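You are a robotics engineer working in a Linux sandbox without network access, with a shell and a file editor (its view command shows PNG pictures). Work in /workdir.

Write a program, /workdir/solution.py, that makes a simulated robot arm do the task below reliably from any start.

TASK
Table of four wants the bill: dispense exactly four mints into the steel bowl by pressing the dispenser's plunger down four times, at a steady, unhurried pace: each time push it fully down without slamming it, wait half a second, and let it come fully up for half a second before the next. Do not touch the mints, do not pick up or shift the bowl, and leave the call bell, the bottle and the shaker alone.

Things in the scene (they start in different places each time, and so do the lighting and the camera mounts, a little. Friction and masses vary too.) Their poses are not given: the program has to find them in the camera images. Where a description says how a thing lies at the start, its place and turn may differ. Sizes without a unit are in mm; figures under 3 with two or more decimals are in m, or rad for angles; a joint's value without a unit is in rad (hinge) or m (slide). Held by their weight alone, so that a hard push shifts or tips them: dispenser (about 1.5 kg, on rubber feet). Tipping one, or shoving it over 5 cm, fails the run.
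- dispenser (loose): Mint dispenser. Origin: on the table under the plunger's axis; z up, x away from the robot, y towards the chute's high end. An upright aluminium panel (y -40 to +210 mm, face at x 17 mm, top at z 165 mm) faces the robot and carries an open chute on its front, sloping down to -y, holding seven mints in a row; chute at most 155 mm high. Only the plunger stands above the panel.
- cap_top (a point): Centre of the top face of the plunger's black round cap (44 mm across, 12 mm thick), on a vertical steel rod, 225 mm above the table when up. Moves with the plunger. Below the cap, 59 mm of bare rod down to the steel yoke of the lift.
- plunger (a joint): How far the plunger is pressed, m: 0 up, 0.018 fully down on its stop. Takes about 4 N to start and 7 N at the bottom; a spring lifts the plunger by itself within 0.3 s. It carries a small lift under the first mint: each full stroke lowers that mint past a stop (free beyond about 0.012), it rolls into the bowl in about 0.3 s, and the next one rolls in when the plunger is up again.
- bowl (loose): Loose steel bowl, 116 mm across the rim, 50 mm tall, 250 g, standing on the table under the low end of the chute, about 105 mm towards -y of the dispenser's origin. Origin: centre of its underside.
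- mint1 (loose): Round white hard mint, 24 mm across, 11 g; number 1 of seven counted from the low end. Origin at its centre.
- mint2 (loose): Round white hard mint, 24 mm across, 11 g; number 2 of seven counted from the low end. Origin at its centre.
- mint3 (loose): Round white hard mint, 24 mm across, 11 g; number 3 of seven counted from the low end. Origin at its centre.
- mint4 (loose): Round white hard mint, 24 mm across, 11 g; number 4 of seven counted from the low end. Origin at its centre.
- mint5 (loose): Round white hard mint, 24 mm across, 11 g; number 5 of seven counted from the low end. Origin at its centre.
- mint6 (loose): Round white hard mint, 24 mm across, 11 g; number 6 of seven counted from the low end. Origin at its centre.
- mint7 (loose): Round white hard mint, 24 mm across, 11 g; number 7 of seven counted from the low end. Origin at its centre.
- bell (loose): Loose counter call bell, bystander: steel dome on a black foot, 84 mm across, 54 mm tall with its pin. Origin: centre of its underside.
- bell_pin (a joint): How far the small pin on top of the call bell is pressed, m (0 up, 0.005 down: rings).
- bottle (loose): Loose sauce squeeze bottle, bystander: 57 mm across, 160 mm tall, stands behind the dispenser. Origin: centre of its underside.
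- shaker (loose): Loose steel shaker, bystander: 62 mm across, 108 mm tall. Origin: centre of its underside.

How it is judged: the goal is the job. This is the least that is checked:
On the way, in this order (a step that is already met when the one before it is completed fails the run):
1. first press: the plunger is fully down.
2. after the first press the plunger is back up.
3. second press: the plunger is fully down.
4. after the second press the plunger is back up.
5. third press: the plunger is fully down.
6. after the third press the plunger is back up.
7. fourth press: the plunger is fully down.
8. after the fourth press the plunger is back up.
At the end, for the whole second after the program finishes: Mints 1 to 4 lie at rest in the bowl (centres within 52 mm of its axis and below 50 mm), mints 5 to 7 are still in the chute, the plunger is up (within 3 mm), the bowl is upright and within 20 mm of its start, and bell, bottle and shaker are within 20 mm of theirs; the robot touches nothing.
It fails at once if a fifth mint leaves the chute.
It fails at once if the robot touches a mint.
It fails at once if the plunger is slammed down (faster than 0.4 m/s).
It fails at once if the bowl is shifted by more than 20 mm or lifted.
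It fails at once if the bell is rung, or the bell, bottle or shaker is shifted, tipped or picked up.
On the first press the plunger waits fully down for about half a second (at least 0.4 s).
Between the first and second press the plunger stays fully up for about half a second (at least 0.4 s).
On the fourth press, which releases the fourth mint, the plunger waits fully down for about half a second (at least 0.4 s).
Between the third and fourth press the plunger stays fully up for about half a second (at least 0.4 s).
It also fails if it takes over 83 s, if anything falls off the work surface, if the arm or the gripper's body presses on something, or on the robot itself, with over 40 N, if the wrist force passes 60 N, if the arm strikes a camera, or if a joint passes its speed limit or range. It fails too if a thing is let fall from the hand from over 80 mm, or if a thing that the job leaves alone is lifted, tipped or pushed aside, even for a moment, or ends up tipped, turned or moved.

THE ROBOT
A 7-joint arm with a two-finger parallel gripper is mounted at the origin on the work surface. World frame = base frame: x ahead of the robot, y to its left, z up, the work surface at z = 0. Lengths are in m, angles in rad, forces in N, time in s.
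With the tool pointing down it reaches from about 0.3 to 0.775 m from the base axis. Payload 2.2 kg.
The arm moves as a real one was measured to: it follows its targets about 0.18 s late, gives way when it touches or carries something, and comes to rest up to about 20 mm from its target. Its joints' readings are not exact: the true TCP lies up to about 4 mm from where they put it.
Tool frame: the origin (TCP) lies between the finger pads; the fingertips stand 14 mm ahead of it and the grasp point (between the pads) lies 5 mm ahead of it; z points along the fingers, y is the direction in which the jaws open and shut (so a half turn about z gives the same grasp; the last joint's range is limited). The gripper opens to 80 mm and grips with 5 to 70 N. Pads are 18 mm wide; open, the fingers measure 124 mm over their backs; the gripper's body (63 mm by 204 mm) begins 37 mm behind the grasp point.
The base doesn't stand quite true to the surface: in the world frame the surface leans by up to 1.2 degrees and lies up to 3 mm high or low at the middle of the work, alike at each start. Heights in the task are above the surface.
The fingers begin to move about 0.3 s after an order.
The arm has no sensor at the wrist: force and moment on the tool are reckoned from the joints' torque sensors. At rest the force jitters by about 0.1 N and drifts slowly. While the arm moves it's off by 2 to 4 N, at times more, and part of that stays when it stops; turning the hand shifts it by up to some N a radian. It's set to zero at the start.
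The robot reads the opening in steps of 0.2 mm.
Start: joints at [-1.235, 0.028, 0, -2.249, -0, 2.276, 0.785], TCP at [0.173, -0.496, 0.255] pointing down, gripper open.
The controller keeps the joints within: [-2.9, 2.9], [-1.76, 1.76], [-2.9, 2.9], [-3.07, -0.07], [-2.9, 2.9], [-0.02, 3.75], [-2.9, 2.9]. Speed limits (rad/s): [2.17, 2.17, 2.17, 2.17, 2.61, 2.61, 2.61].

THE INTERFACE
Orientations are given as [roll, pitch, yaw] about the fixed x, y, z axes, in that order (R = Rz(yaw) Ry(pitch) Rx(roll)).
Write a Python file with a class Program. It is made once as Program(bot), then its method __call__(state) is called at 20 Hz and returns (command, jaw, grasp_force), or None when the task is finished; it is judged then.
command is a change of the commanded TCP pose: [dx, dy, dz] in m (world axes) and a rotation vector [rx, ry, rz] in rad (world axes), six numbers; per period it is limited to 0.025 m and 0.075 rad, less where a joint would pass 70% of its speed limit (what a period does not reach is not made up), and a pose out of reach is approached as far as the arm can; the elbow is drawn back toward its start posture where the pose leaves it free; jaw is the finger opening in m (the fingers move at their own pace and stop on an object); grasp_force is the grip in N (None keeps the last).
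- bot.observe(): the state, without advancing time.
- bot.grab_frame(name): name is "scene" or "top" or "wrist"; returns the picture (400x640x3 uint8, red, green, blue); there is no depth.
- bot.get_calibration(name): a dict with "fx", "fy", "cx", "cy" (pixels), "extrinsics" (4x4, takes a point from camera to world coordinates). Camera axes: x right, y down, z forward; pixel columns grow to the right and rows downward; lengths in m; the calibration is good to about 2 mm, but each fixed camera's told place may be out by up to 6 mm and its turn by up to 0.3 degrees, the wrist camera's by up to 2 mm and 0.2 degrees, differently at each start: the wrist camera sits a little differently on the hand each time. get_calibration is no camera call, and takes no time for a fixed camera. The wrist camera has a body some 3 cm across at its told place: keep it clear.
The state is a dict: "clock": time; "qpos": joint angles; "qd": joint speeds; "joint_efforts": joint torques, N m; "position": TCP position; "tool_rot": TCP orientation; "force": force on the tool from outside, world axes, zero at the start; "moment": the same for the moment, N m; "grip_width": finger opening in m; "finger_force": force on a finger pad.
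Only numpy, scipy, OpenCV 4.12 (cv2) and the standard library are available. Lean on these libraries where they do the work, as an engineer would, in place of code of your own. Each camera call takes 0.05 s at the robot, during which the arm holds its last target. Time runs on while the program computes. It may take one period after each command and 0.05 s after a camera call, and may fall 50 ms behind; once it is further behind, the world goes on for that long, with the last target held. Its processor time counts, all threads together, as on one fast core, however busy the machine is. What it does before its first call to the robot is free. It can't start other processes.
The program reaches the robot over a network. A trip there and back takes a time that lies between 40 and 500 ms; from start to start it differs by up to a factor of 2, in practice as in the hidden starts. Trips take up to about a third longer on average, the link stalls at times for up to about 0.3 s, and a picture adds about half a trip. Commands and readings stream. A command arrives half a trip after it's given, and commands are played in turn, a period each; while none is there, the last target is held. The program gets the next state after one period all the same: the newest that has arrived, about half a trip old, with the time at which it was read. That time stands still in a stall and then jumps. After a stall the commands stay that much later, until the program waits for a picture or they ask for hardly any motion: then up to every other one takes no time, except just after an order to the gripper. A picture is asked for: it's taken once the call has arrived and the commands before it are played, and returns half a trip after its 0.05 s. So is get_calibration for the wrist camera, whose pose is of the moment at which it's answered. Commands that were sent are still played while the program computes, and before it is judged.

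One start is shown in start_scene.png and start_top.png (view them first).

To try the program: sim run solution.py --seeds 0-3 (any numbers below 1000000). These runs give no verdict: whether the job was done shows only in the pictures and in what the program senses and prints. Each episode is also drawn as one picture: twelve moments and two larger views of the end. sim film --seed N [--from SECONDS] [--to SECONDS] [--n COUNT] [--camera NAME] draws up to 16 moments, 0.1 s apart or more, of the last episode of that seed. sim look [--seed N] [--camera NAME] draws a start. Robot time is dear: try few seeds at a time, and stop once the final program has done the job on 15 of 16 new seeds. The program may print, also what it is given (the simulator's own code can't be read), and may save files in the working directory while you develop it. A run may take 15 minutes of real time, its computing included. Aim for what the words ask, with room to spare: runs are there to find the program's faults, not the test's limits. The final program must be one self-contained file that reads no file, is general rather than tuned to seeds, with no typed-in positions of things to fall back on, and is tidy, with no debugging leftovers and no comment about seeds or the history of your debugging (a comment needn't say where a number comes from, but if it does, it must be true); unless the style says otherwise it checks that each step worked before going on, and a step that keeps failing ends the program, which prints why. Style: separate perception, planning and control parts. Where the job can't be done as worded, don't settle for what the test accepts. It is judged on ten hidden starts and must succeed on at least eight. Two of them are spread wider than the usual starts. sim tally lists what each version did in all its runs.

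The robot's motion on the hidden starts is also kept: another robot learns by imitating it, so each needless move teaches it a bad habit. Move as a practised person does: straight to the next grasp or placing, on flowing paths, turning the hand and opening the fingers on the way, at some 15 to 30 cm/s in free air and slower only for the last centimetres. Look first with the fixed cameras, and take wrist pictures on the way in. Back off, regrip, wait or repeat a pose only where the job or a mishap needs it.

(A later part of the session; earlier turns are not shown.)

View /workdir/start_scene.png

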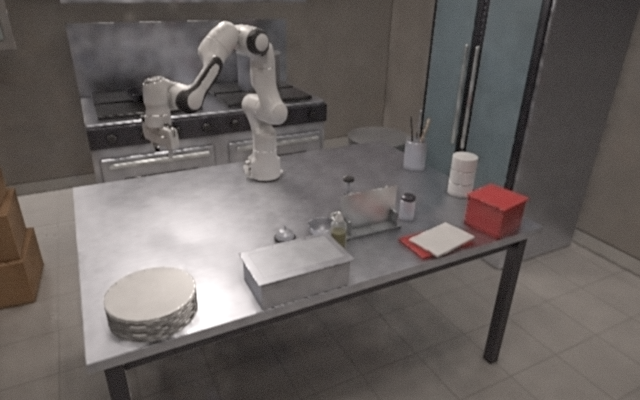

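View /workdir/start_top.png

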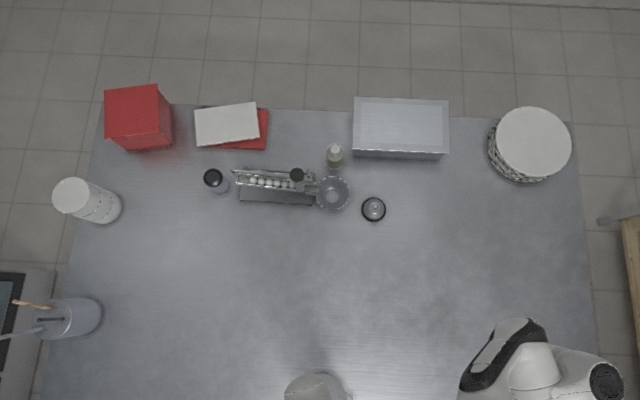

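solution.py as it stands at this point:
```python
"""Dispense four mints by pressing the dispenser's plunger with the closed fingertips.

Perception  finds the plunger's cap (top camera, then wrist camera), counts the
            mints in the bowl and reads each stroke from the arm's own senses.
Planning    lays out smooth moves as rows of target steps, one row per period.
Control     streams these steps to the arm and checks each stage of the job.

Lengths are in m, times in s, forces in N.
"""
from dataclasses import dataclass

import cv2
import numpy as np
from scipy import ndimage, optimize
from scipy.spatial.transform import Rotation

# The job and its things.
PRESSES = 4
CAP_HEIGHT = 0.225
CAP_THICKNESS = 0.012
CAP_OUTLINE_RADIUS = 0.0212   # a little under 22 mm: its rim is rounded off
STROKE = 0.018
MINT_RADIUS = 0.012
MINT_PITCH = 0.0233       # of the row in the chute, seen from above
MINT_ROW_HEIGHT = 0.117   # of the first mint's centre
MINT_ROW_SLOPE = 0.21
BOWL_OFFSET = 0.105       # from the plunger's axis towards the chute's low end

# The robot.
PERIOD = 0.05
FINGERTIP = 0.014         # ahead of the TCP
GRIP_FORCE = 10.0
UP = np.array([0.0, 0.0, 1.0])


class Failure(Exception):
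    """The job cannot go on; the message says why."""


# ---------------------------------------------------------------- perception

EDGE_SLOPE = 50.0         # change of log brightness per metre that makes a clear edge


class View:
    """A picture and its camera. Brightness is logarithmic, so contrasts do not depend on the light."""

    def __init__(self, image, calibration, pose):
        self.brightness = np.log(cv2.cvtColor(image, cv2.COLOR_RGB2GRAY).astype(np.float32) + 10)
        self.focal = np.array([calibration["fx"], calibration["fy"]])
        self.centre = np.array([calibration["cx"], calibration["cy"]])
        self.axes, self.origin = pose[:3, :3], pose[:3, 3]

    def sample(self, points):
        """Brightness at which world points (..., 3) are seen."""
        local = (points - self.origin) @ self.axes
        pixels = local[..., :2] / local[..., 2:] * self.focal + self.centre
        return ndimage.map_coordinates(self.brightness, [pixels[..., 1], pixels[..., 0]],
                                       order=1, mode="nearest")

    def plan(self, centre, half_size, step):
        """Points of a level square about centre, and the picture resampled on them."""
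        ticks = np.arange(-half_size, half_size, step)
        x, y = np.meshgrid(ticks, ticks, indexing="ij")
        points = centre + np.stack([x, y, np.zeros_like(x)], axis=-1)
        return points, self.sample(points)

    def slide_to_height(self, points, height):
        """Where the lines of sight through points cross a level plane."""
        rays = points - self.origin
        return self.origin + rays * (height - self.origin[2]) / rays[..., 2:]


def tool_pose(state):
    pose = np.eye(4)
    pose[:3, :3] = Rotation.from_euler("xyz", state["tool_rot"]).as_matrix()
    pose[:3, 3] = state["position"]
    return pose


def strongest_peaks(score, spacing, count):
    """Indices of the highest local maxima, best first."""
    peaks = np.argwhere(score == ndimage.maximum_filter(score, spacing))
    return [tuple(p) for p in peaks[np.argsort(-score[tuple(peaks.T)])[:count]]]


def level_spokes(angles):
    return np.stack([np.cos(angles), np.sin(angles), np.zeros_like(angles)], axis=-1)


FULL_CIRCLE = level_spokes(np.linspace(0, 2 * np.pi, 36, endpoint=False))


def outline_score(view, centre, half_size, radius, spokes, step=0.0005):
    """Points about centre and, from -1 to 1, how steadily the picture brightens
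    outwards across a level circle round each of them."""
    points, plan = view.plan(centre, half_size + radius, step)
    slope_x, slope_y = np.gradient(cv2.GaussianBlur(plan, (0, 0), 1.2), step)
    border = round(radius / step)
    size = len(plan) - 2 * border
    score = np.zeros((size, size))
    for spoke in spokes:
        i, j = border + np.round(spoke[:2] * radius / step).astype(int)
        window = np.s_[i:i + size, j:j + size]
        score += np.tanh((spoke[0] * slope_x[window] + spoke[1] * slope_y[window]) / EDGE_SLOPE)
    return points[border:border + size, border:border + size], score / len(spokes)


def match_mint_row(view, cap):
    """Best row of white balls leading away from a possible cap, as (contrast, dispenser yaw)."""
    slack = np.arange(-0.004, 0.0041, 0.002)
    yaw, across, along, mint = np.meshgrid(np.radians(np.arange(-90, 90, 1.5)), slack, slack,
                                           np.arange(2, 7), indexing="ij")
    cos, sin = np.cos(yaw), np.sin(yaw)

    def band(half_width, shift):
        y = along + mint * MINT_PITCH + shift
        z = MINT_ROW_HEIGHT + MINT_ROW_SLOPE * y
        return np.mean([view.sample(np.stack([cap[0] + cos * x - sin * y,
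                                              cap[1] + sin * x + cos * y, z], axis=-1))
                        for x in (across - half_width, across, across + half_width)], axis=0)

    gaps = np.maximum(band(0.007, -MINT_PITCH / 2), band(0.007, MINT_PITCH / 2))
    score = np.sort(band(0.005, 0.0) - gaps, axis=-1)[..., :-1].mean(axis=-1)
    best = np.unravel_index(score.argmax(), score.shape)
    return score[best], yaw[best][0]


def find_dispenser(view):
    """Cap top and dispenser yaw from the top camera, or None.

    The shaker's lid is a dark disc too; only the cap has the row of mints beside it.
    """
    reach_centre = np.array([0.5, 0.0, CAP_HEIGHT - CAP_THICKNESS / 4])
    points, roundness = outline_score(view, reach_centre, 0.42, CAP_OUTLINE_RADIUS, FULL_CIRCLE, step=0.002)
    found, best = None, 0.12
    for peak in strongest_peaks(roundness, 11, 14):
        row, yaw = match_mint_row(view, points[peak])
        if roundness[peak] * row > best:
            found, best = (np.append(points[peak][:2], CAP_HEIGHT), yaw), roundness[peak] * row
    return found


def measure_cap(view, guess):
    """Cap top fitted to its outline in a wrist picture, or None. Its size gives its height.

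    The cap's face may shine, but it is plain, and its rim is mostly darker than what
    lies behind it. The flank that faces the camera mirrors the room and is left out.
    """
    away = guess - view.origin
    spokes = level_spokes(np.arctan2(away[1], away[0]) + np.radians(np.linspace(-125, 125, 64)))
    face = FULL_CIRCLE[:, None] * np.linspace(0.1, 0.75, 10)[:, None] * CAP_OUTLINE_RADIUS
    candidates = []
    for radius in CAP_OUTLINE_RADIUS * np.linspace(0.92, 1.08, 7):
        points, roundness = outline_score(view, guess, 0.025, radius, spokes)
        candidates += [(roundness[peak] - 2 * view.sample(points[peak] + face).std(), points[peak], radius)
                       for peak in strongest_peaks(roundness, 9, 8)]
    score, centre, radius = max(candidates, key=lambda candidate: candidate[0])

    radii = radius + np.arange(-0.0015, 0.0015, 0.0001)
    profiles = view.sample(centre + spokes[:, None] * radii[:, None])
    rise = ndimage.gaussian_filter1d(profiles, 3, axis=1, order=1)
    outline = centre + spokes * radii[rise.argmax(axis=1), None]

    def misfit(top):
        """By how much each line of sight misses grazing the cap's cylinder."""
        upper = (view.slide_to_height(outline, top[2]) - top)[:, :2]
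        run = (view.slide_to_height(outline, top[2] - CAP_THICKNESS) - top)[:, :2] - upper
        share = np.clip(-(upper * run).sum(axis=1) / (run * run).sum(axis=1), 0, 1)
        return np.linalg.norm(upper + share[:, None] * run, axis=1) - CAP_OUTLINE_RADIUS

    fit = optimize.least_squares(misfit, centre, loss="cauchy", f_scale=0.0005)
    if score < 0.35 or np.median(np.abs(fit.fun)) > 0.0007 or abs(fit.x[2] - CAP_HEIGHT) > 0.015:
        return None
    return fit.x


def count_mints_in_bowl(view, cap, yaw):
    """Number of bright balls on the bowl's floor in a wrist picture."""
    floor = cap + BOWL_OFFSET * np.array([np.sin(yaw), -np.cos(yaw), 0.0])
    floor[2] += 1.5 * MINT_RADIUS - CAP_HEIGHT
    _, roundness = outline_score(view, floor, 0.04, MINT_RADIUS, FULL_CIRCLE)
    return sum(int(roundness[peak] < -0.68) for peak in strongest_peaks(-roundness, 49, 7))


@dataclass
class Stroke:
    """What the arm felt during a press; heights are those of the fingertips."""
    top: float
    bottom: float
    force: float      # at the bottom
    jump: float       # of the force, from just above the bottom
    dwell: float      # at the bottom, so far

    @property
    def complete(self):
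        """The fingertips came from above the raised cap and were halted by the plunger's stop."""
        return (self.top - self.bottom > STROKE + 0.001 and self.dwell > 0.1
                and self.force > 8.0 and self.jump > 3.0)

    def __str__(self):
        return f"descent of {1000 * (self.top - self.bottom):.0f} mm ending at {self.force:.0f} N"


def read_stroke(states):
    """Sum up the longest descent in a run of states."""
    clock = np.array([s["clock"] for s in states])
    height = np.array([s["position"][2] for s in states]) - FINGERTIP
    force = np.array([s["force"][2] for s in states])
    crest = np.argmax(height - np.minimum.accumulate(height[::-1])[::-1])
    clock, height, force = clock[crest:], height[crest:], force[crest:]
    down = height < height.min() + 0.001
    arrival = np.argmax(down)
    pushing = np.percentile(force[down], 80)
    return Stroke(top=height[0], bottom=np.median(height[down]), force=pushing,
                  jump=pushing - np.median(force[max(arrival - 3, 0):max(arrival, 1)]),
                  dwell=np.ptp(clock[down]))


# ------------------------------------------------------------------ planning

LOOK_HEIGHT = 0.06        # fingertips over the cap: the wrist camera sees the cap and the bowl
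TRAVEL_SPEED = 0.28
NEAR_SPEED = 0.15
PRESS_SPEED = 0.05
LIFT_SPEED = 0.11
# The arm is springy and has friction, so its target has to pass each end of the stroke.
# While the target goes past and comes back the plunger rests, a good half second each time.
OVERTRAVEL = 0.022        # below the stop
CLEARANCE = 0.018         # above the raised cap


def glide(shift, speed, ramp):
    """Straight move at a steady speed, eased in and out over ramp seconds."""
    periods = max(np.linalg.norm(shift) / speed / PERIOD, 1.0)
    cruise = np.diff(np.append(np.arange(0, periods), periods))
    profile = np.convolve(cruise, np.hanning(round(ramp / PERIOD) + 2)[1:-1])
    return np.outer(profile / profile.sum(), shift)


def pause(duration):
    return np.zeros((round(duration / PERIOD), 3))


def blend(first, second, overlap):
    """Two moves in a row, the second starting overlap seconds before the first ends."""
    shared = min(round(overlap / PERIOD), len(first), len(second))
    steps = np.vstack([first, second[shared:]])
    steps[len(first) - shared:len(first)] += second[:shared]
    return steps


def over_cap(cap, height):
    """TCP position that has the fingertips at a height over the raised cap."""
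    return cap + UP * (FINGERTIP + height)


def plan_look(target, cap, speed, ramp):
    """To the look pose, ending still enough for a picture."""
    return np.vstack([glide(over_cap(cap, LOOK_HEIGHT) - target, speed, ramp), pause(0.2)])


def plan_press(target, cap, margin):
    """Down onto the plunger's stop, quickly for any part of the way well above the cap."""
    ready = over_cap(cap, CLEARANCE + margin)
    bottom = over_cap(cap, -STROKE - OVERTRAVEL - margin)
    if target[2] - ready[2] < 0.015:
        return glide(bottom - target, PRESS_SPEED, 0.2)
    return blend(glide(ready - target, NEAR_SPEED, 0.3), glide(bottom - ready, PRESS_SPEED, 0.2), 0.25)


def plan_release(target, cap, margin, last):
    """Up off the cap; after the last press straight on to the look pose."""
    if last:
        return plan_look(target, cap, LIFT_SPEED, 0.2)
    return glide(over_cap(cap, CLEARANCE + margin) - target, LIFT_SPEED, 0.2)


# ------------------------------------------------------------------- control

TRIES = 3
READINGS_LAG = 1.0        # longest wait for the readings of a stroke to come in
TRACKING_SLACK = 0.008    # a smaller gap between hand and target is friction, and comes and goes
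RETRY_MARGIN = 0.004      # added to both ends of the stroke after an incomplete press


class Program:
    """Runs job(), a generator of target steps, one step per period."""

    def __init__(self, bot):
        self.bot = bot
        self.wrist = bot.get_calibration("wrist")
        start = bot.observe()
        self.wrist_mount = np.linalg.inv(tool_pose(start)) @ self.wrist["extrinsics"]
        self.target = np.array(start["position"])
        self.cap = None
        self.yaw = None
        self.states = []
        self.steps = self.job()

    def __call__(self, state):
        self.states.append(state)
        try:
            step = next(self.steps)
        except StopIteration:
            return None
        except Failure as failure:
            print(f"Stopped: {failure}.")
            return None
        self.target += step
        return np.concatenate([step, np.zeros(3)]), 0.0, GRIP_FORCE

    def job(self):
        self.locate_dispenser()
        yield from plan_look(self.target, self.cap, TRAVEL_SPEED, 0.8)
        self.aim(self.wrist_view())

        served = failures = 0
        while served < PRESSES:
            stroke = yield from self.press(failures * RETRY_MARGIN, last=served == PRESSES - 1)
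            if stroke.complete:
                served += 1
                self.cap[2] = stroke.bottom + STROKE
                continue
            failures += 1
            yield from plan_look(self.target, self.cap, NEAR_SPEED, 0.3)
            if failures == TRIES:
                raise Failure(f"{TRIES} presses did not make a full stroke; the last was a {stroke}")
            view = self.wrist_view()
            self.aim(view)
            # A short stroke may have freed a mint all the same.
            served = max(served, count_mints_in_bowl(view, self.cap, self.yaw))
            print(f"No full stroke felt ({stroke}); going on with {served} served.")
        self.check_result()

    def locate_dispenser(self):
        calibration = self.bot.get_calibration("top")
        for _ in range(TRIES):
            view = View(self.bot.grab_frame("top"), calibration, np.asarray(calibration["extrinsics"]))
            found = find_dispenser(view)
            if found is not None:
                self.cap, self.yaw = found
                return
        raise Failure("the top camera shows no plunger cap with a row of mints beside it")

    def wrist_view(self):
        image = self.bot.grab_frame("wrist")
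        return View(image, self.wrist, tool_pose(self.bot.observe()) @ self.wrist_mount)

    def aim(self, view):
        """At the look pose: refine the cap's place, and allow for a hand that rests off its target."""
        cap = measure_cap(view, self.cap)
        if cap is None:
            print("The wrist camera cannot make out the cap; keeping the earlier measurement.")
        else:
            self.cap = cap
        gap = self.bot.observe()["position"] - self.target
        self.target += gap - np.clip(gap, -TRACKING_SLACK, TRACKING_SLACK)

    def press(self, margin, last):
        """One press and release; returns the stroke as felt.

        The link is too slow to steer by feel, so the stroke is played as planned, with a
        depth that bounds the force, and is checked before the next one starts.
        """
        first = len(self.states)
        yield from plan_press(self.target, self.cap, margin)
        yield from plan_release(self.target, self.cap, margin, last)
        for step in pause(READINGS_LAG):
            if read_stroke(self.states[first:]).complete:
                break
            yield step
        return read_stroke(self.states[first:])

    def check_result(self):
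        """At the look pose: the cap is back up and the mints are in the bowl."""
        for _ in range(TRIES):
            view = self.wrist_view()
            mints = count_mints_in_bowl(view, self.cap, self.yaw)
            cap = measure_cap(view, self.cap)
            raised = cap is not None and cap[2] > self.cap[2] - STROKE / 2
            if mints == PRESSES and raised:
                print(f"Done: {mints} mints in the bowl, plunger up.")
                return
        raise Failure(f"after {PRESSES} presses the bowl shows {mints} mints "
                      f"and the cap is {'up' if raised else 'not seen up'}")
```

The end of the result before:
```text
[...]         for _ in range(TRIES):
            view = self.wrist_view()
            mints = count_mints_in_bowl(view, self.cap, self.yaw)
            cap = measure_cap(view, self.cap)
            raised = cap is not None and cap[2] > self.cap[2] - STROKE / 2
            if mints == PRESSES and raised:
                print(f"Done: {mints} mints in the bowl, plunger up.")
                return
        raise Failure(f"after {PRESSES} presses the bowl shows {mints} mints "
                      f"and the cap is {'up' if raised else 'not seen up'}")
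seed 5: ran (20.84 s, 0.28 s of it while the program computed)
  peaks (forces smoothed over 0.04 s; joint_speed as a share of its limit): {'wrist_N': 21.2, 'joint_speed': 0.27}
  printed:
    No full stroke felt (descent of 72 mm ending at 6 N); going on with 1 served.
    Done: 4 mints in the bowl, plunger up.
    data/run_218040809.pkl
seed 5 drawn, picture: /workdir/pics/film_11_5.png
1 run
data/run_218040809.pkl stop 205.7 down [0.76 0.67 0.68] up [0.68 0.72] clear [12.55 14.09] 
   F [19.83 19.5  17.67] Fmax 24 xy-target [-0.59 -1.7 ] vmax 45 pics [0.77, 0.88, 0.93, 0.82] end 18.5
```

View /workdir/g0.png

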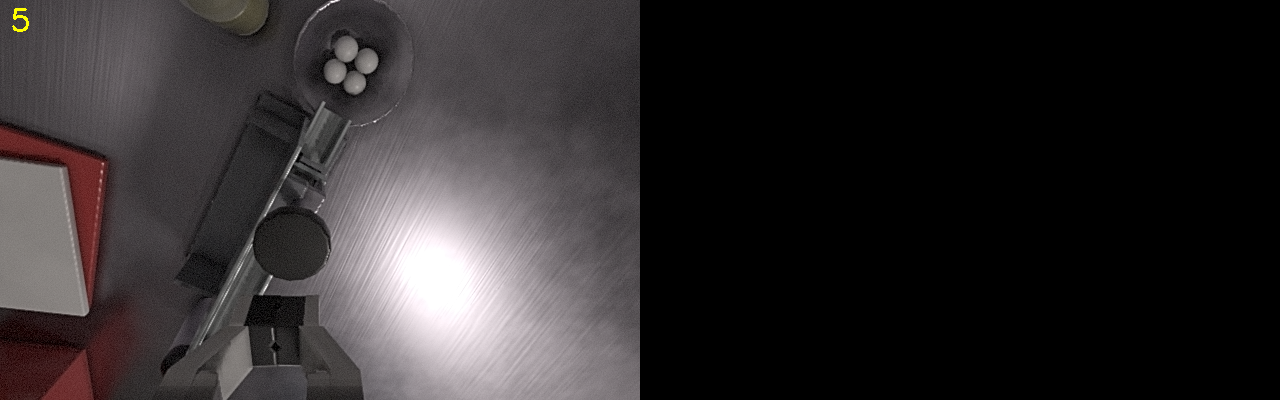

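```bash
cd /workdir; python3 - <<'E'
s=open('solution.py').read()
s=s.replace('''def read_stroke(states):
    """Sum up the longest descent in a run of states."""
    clock = np.array([s["clock"] for s in states])
    height = np.array([s["position"][2] for s in states]) - FINGERTIP
    force = np.array([s["force"][2] for s in states])
''','''def vertical_trace(states):
    """Time, fingertip height and upward force of a run of states."""
    return np.array([(s["clock"], s["position"][2] - FINGERTIP, s["force"][2]) for s in states]).T


def read_stroke(states):
    """Sum up the longest descent in a run of states."""
    clock, height, force = vertical_trace(states)
''')
s=s.replace('''                  dwell=np.ptp(clock[down]))
''','''                  dwell=np.ptp(clock[down]))


def read_waits(states, cap):
    """How long the plunger rested down at each press, and up between presses."""
    clock, height, _ = vertical_trace(states)
    tick = 0.01
    depth = cap[2] - np.interp(np.arange(clock[0], clock[-1], tick), clock, height)

    def spells(mask):
        return tick * np.bincount(ndimage.label(mask)[0])[1:]

    return spells(depth > STROKE - 0.001), spells(depth < 0)[1:-1]
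''')
s=s.replace('''        self.aim(self.wrist_view())

''','''        self.aim(self.wrist_view())

        first = len(self.states)
''')
s=s.replace('''        self.check_result()
''','''
        down, up = read_waits(self.states[first:], self.cap)
        print(f"The plunger waited {down.round(2)} s down and {up.round(2)} s up.")
        self.check_result()
''')
open('solution.py','w').write(s)
E
python3 - <<'E'
import pickle,solution as S,numpy as np
d=pickle.load(open('/workdir/data/run_217972332.pkl','rb'));st=[s for _,s in d['log']]
i=int(np.argmax([s['position'][2] for s in st[:110]]));print(S.read_waits(st[i:],np.array([0,0,.2255])))
E
sim run solution.py --seeds 1000-1007
```

```text
(array([0.66, 0.6 , 0.61, 0.56]), array([0.57, 0.63, 0.63]))
seed 1000: ran (15.53 s, 0.23 s of it while the program computed)
  peaks (forces smoothed over 0.04 s; joint_speed as a share of its limit): {'wrist_N': 19.36, 'joint_speed': 0.22}
  printed:
    The plunger waited [0.69 0.61 0.59 0.61] s down and [0.58 0.68 0.65] s up.
    Done: 4 mints in the bowl, plunger up.
seed 1001: ran (15.82 s, 0.18 s of it while the program computed)
  peaks (forces smoothed over 0.04 s; joint_speed as a share of its limit): {'wrist_N': 22.5, 'joint_speed': 0.25}
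  printed:
    The plunger waited [0.86 0.6  0.64 0.64] s down and [0.55 0.66 0.66] s up.
    Done: 4 mints in the bowl, plunger up.
seed 1002: ran (15.66 s, 0.25 s of it while the program computed)
  peaks (forces smoothed over 0.04 s; joint_speed as a share of its limit): {'wrist_N': 17.81, 'joint_speed': 0.23}
  printed:
    The plunger waited [0.6  0.61 0.63 0.62] s down and [0.68 0.64 0.65] s up.
    Done: 4 mints in the bowl, plunger up.
seed 1003: ran (16.37 s, 0.24 s of it while the program computed)
  peaks (forces smoothed over 0.04 s; joint_speed as a share of its limit): {'wrist_N': 19.59, 'joint_speed': 0.23}
  printed:
    The plunger waited [0.65 0.61 0.64 0.65] s down and [0.62 0.66] s up.
    Done: 4 mints in the bowl, plunger up.
seed 1004: ran (16.29 s, 0.16 s of it while the program computed)
  peaks (forces smoothed over 0.04 s; joint_speed as a share of its limit): {'wrist_N': 18.16, 'joint_speed': 0.23}
  printed:
    The plunger waited [0.63 0.63 0.63 0.64] s down and [0.66 0.65] s up.
    Done: 4 mints in the bowl, plunger up.
seed 1005: ran (17.81 s, 0.18 s of it while the program computed)
  peaks (forces smoothed over 0.04 s; joint_speed as a share of its limit): {'wrist_N': 19.34, 'joint_speed': 0.27}
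  printed:
    The plunger waited [0.65 0.64 0.61 0.65] s down and [0.65 0.65 0.65] s up.
    Done: 4 mints in the bowl, plunger up.
seed 1006: ran (15.4 s, 0.17 s of it while the program computed)
  peaks (forces smoothed over 0.04 s; joint_speed as a share of its limit): {'wrist_N': 20.95, 'joint_speed': 0.23}
  printed:
    The plunger waited [0.71 0.64 0.62 0.63] s down and [0.6  0.65 0.65] s up.
    Done: 4 mints in the bowl, plunger up.
seed 1007: ran (15.77 s, 0.21 s of it while the program computed)
  peaks (forces smoothed over 0.04 s; joint_speed as a share of its limit): {'wrist_N': 19.86, 'joint_speed': 0.24}
  printed:
    The plunger waited [0.67 0.62 0.71 0.64] s down and [0.64 0.66 0.66] s up.
    Done: 4 mints in the bowl, plunger up.
seed 1000 drawn, picture: /workdir/pics/film_19_1000.png
seed 1001 drawn, picture: /workdir/pics/film_19_1001.png
seed 1002 drawn, picture: /workdir/pics/film_19_1002.png
seed 1003 drawn, picture: /workdir/pics/film_19_1003.png
seed 1004 drawn, picture: /workdir/pics/film_19_1004.png
seed 1005 drawn, picture: /workdir/pics/film_19_1005.png
seed 1006 drawn, picture: /workdir/pics/film_19_1006.png
seed 1007 drawn, picture: /workdir/pics/film_19_1007.png
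8 run
```

```bash
cd /workdir; python3 - <<'E'
s=open('solution.py').read()
s=s.replace('''    return spells(depth > STROKE - 0.001), spells(depth < 0)[1:-1]
''','''    down = spells(depth > STROKE - 0.001)
    return down, spells(depth < 0)[1:len(down)]
''')
open('solution.py','w').write(s)
E
sim run solution.py --seeds 2000-2007 | grep -v 'printed:'; sim run solution.py --seeds 2008-2015 | grep -v 'printed:'; sim tally; python3 - <<'E'
import cv2,glob,numpy as np
for name,seeds in (('g0',range(2000,2016)),('g1',range(1000,1008))):
    im=[]
    for s in seeds:
        a=cv2.imread(glob.glob(f'/workdir/pics/film_*_{s}.png')[0])[675:,:600].copy();cv2.putText(a,str(s),(480,40),0,1,(0,255,255),2);im.append(cv2.resize(a,None,fx=.8,fy=.8,interpolation=cv2.INTER_AREA))
    cv2.imwrite(f'/workdir/{name}.png',np.vstack([np.hstack(im[i:i+4]) for i in range(0,len(im),4)]))
E
sim film --seed 2003 --n 16
```

View /workdir/g0.png

View /workdir/g1.png

```text
seed 2000: ran (16.85 s, 0.17 s of it while the program computed)
  peaks (forces smoothed over 0.04 s; joint_speed as a share of its limit): {'wrist_N': 16.53, 'joint_speed': 0.36}
    The plunger waited [0.62 0.59 0.61 0.56] s down and [0.61 0.62 0.62] s up.
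    Done: 4 mints in the bowl, plunger up.
seed 2001: ran (15.72 s, 0.12 s of it while the program computed)
  peaks (forces smoothed over 0.04 s; joint_speed as a share of its limit): {'wrist_N': 19.53, 'joint_speed': 0.24}
    The plunger waited [0.67 0.6  0.7  0.68] s down and [0.62 0.65 0.66] s up.
    Done: 4 mints in the bowl, plunger up.
seed 2002: ran (15.77 s, 0.12 s of it while the program computed)
  peaks (forces smoothed over 0.04 s; joint_speed as a share of its limit): {'wrist_N': 17.48, 'joint_speed': 0.29}
    The plunger waited [0.63 0.56 0.62 0.55] s down and [0.62 0.64 0.64] s up.
    Done: 4 mints in the bowl, plunger up.
seed 2003: ran (16.65 s, 0.17 s of it while the program computed)
  peaks (forces smoothed over 0.04 s; joint_speed as a share of its limit): {'wrist_N': 22.77, 'joint_speed': 0.24}
    The plunger waited [0.77 0.62 0.64 0.63] s down and [0.55 0.67 0.65] s up.
    Done: 4 mints in the bowl, plunger up.
seed 2004: ran (15.25 s, 0.16 s of it while the program computed)
  peaks (forces smoothed over 0.04 s; joint_speed as a share of its limit): {'wrist_N': 20.72, 'joint_speed': 0.23}
    The plunger waited [0.7  0.64 0.63 0.6 ] s down and [0.59 0.67 0.67] s up.
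    Done: 4 mints in the bowl, plunger up.
seed 2005: ran (17.11 s, 0.18 s of it while the program computed)
  peaks (forces smoothed over 0.04 s; joint_speed as a share of its limit): {'wrist_N': 19.65, 'joint_speed': 0.27}
    The plunger waited [0.65 0.6  0.63 0.63] s down and [0.62 0.65 0.65] s up.
    Done: 4 mints in the bowl, plunger up.
seed 2006: ran (16.84 s, 0.17 s of it while the program computed)
  peaks (forces smoothed over 0.04 s; joint_speed as a share of its limit): {'wrist_N': 18.11, 'joint_speed': 0.28}
    The plunger waited [0.62 0.63 0.61 0.63] s down and [0.65 0.63 0.63] s up.
    Done: 4 mints in the bowl, plunger up.
seed 2007: ran (16.33 s, 0.17 s of it while the program computed)
  peaks (forces smoothed over 0.04 s; joint_speed as a share of its limit): {'wrist_N': 19.42, 'joint_speed': 0.22}
    The plunger waited [0.66 0.61 0.63 0.62] s down and [0.63 0.65 0.66] s up.
    Done: 4 mints in the bowl, plunger up.
seed 2000 drawn, picture: /workdir/pics/film_27_2000.png
seed 2001 drawn, picture: /workdir/pics/film_27_2001.png
seed 2002 drawn, picture: /workdir/pics/film_27_2002.png
seed 2003 drawn, picture: /workdir/pics/film_27_2003.png
seed 2004 drawn, picture: /workdir/pics/film_27_2004.png
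seed 2005 drawn, picture: /workdir/pics/film_27_2005.png
seed 2006 drawn, picture: /workdir/pics/film_27_2006.png
seed 2007 drawn, picture: /workdir/pics/film_27_2007.png
8 run
seed 2008: ran (16.47 s, 0.12 s of it while the program computed)
  peaks (forces smoothed over 0.04 s; joint_speed as a share of its limit): {'wrist_N': 18.0, 'joint_speed': 0.3}
    The plunger waited [0.74 0.59 0.56 0.6 ] s down and [0.6  0.63 0.65] s up.
    Done: 4 mints in the bowl, plunger up.
seed 2009: ran (15.6 s, 0.24 s of it while the program computed)
  peaks (forces smoothed over 0.04 s; joint_speed as a share of its limit): {'wrist_N': 18.74, 'joint_speed': 0.24}
    The plunger waited [0.7  0.64 0.63 0.61] s down and [0.65 0.65 0.65] s up.
    Done: 4 mints in the bowl, plunger up.
seed 2010: ran (17.07 s, 0.17 s of it while the program computed)
  peaks (forces smoothed over 0.04 s; joint_speed as a share of its limit): {'wrist_N': 19.08, 'joint_speed': 0.25}
    The plunger waited [0.62 0.57 0.63 0.67] s down and [0.66 0.65 0.65] s up.
    Done: 4 mints in the bowl, plunger up.
seed 2011: ran (15.6 s, 0.12 s of it while the program computed)
  peaks (forces smoothed over 0.04 s; joint_speed as a share of its limit): {'wrist_N': 19.2, 'joint_speed': 0.22}
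    The plunger waited [0.68 0.62 0.59 0.57] s down and [0.59 0.66 0.65] s up.
    Done: 4 mints in the bowl, plunger up.
seed 2012: ran (15.95 s, 0.16 s of it while the program computed)
  peaks (forces smoothed over 0.04 s; joint_speed as a share of its limit): {'wrist_N': 18.88, 'joint_speed': 0.22}
    The plunger waited [0.62 0.63 0.64 0.64] s down and [0.67 0.66 0.68] s up.
    Done: 4 mints in the bowl, plunger up.
seed 2013: ran (15.17 s, 0.22 s of it while the program computed)
  peaks (forces smoothed over 0.04 s; joint_speed as a share of its limit): {'wrist_N': 19.79, 'joint_speed': 0.22}
    The plunger waited [0.69 0.77 0.63 0.57] s down and [0.59 0.65 0.65] s up.
    Done: 4 mints in the bowl, plunger up.
seed 2014: ran (15.79 s, 0.17 s of it while the program computed)
  peaks (forces smoothed over 0.04 s; joint_speed as a share of its limit): {'wrist_N': 19.64, 'joint_speed': 0.26}
    The plunger waited [0.76 0.59 0.63 0.63] s down and [0.53 0.63 0.64] s up.
    Done: 4 mints in the bowl, plunger up.
seed 2015: ran (16.17 s, 0.17 s of it while the program computed)
  peaks (forces smoothed over 0.04 s; joint_speed as a share of its limit): {'wrist_N': 19.34, 'joint_speed': 0.29}
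    The plunger waited [0.73 0.59 0.59 0.57] s down and [0.52 0.63 0.65] s up.
    Done: 4 mints in the bowl, plunger up.
seed 2008 drawn, picture: /workdir/pics/film_35_2008.png
seed 2009 drawn, picture: /workdir/pics/film_35_2009.png
seed 2010 drawn, picture: /workdir/pics/film_35_2010.png
seed 2011 drawn, picture: /workdir/pics/film_35_2011.png
seed 2012 drawn, picture: /workdir/pics/film_35_2012.png
seed 2013 drawn, picture: /workdir/pics/film_35_2013.png
seed 2014 drawn, picture: /workdir/pics/film_35_2014.png
seed 2015 drawn, picture: /workdir/pics/film_35_2015.png
8 run
version 1, dev/probe.py: 2 runs, on seeds 0-1; peak wrist force 0 N, highest fall 0 mm, largest shift of a thing to be left alone 0 mm
version 2, dev/explore.py: 1 runs, on seeds 0; peak wrist force 34 N, highest fall 31 mm, largest shift of a thing to be left alone 0 mm
version 3, dev/rec.py: 3 runs, on seeds 1-3; peak wrist force 21 N, highest fall 41 mm, largest shift of a thing to be left alone 0 mm
version 4, dev/rec.py: 4 runs, on seeds 1,84,156,189; peak wrist force 20 N, highest fall 46 mm, largest shift of a thing to be left alone 1 mm
version 5, dev/fault.py: 1 runs, on seeds 5; peak wrist force 21 N, highest fall 38 mm, largest shift of a thing to be left alone 1 mm
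version 6, solution.py: 8 runs, on seeds 1000-1007; peak wrist force 22 N, highest fall 47 mm, largest shift of a thing to be left alone 1 mm
version 7, solution.py as it stands: 16 runs, on seeds 2000-2015; peak wrist force 23 N, highest fall 47 mm, largest shift of a thing to be left alone 1 mm
picture: /workdir/pics/part_0_2003.png
```

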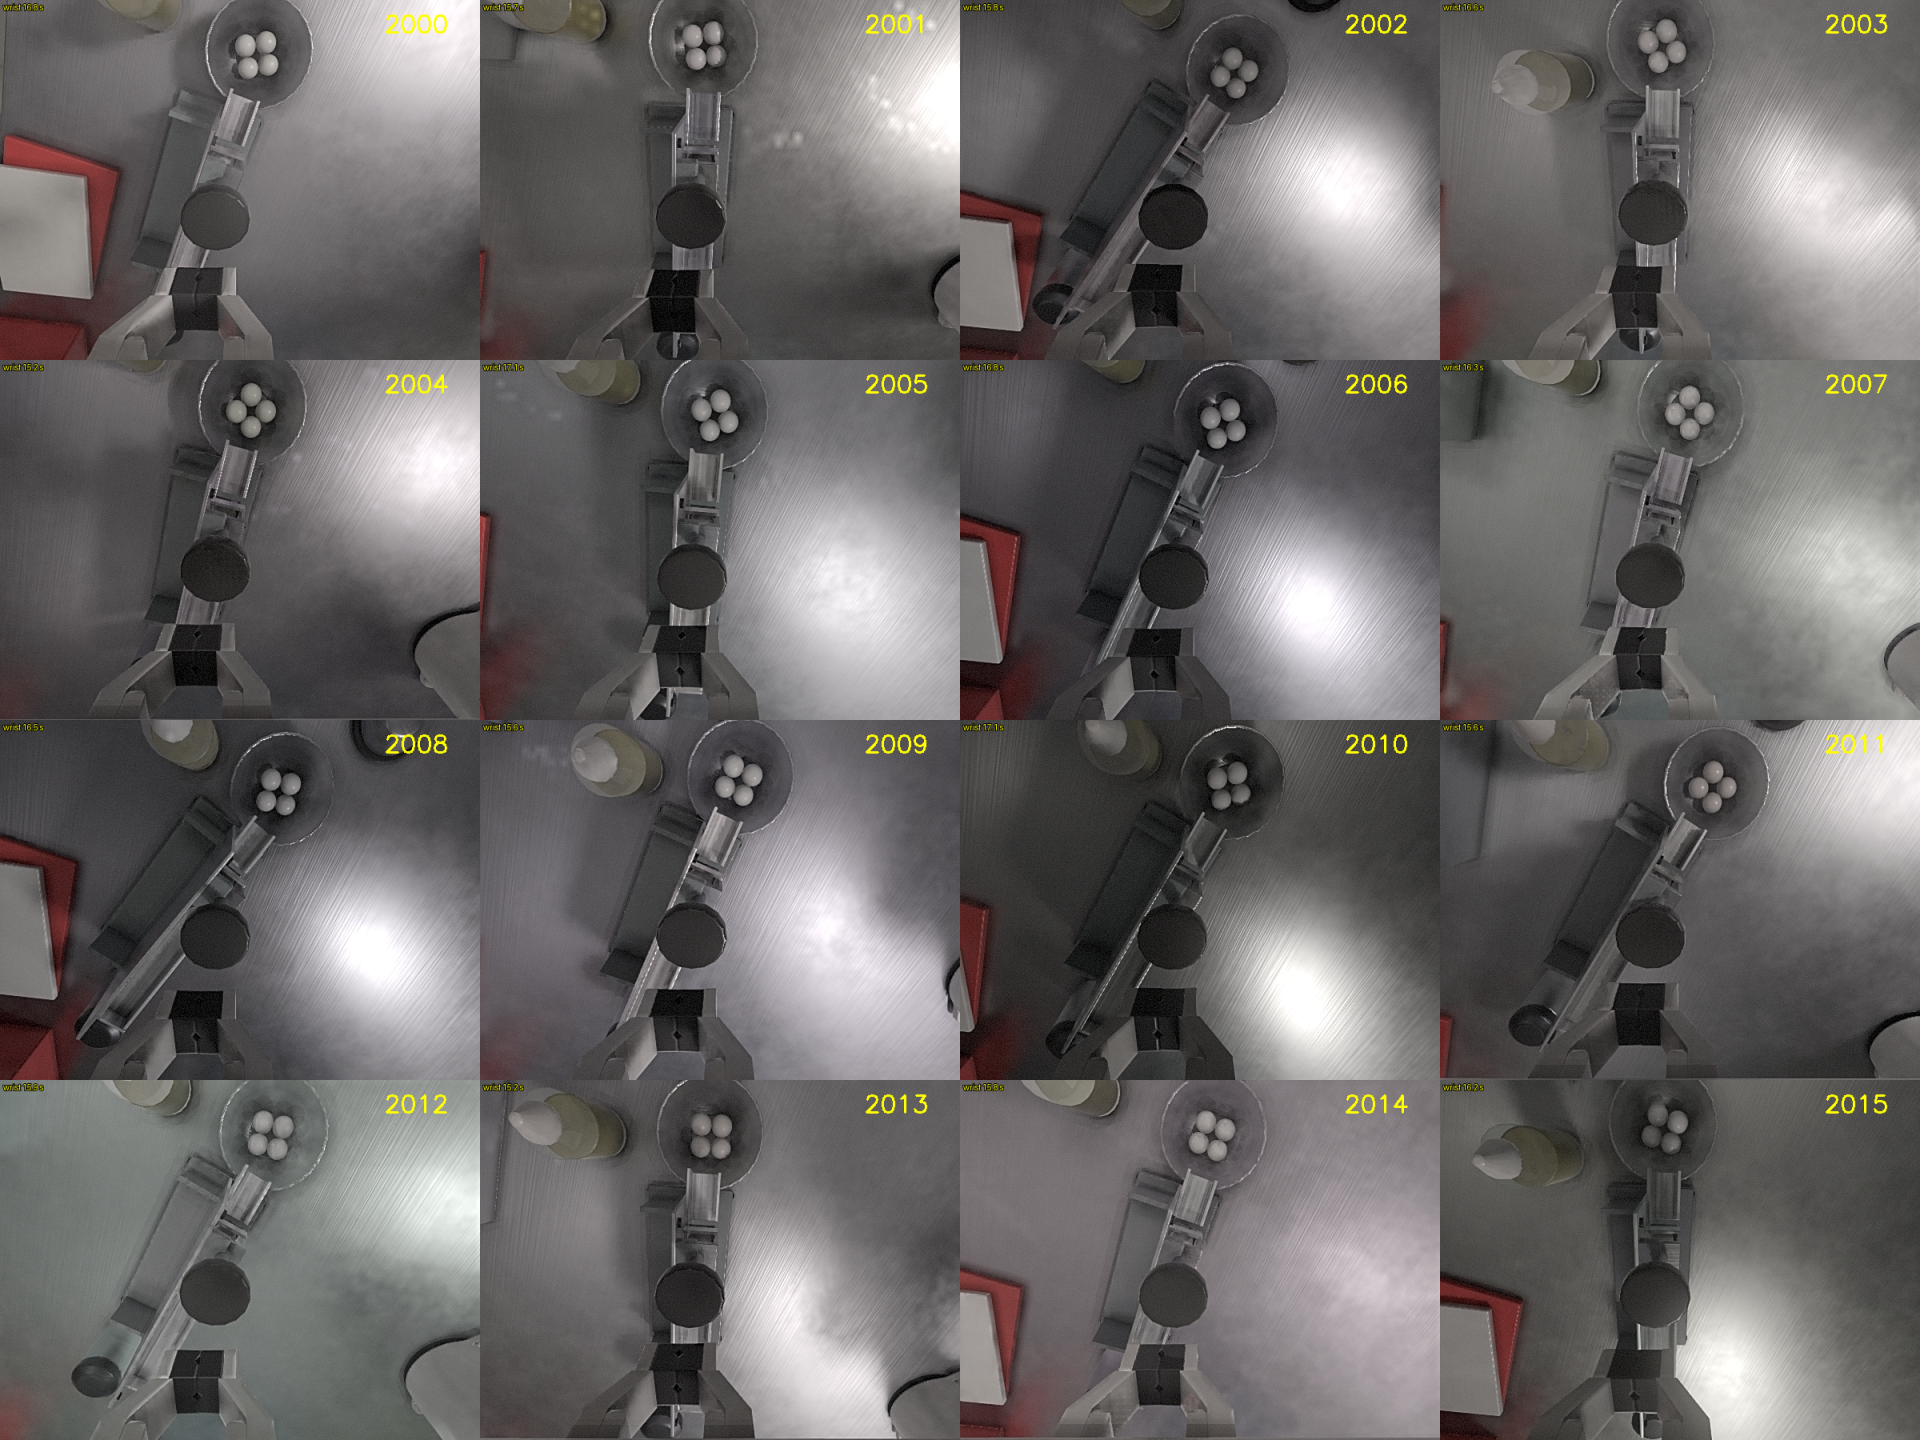

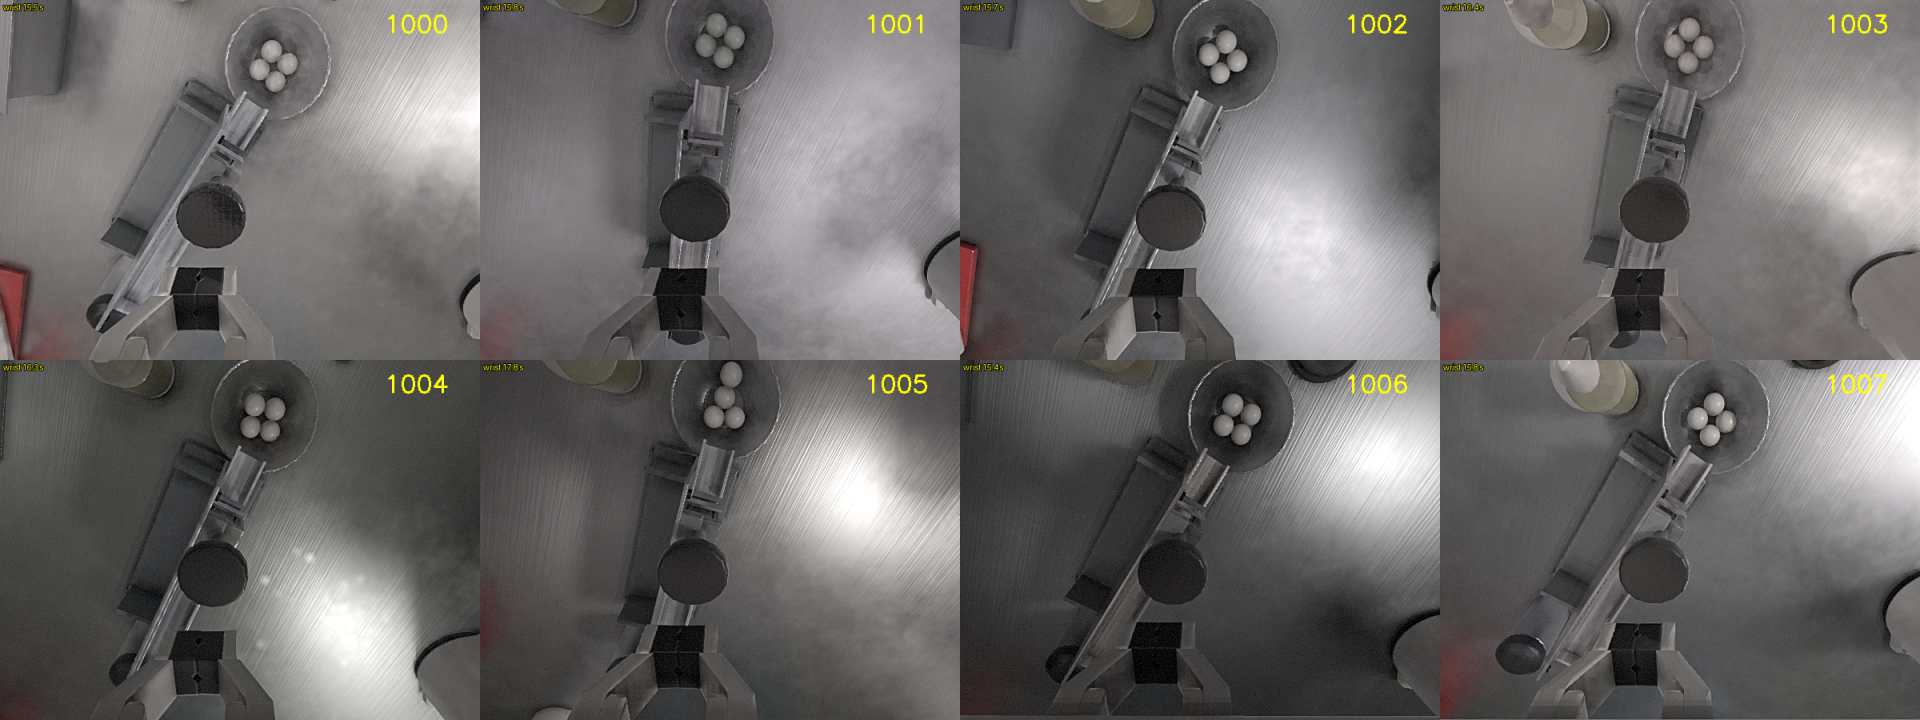

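```bash
cd /workdir; sim film --seed 1005 --from 14.0 --to 17.8 --n 16 --camera wrist; sim film --seed 2013 --from 12.1 --to 15.15 --n 16 --camera wrist; ls pics | grep part
```

```text
picture: /workdir/pics/part_1_1005.png
picture: /workdir/pics/part_2_2013.png
part_0_2003.png
part_1_1005.png
part_2_2013.png
```

View /workdir/pics/part_1_1005.png

View /workdir/pics/part_2_2013.png

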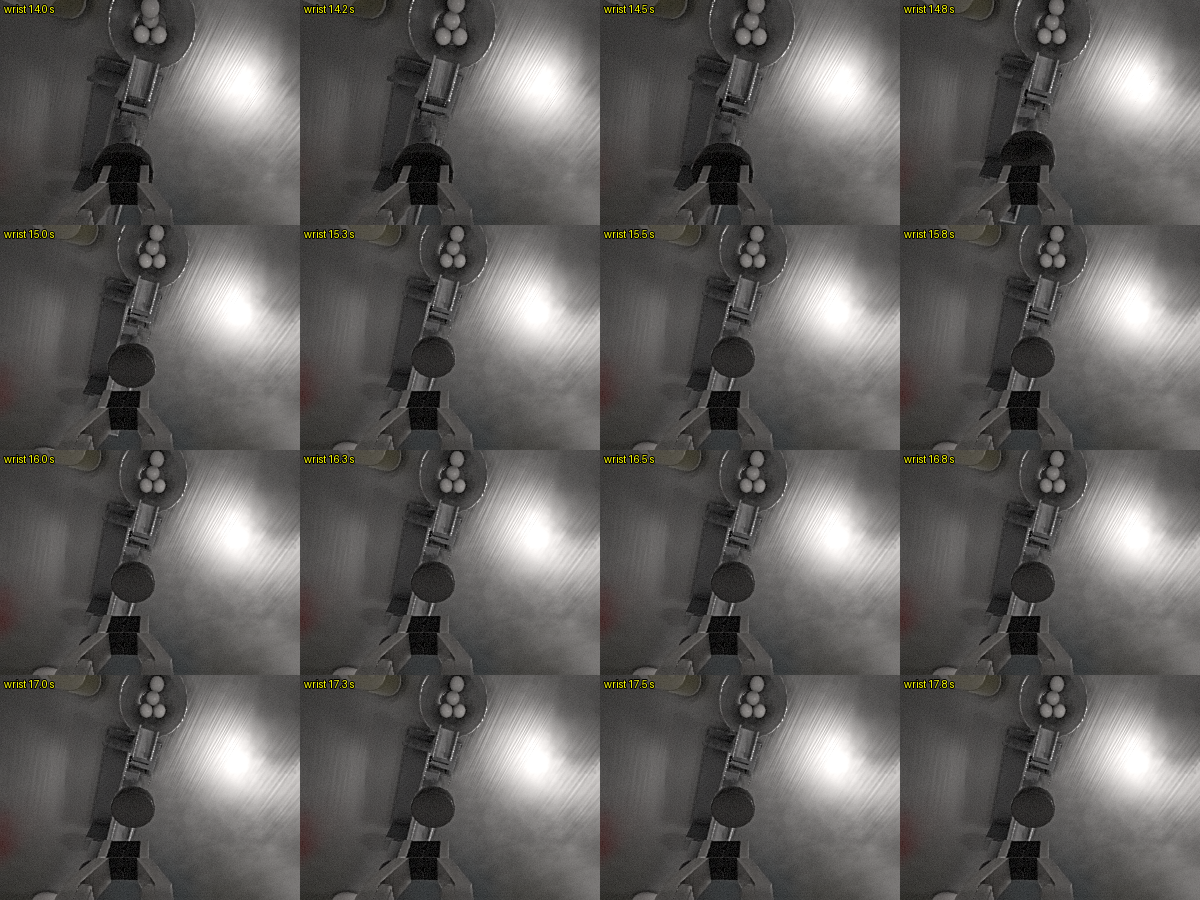

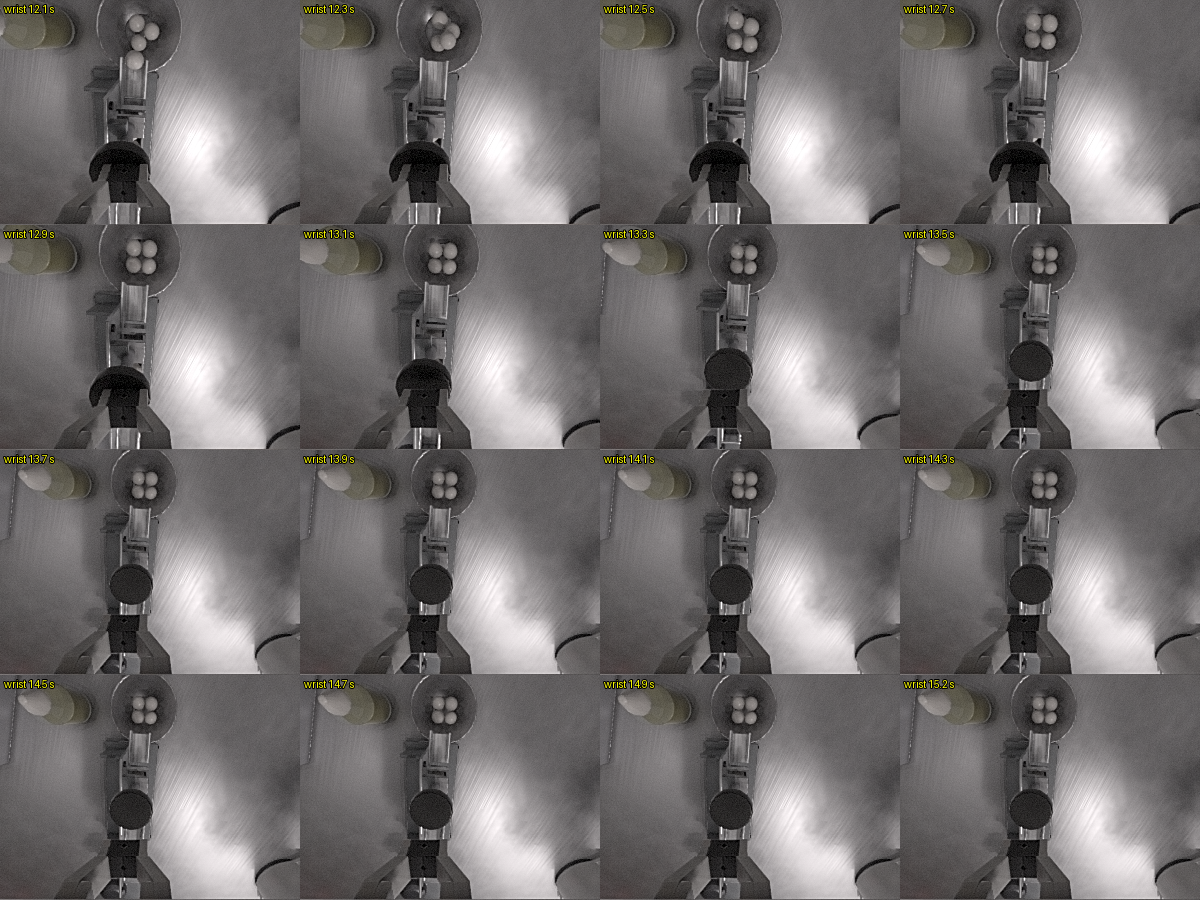

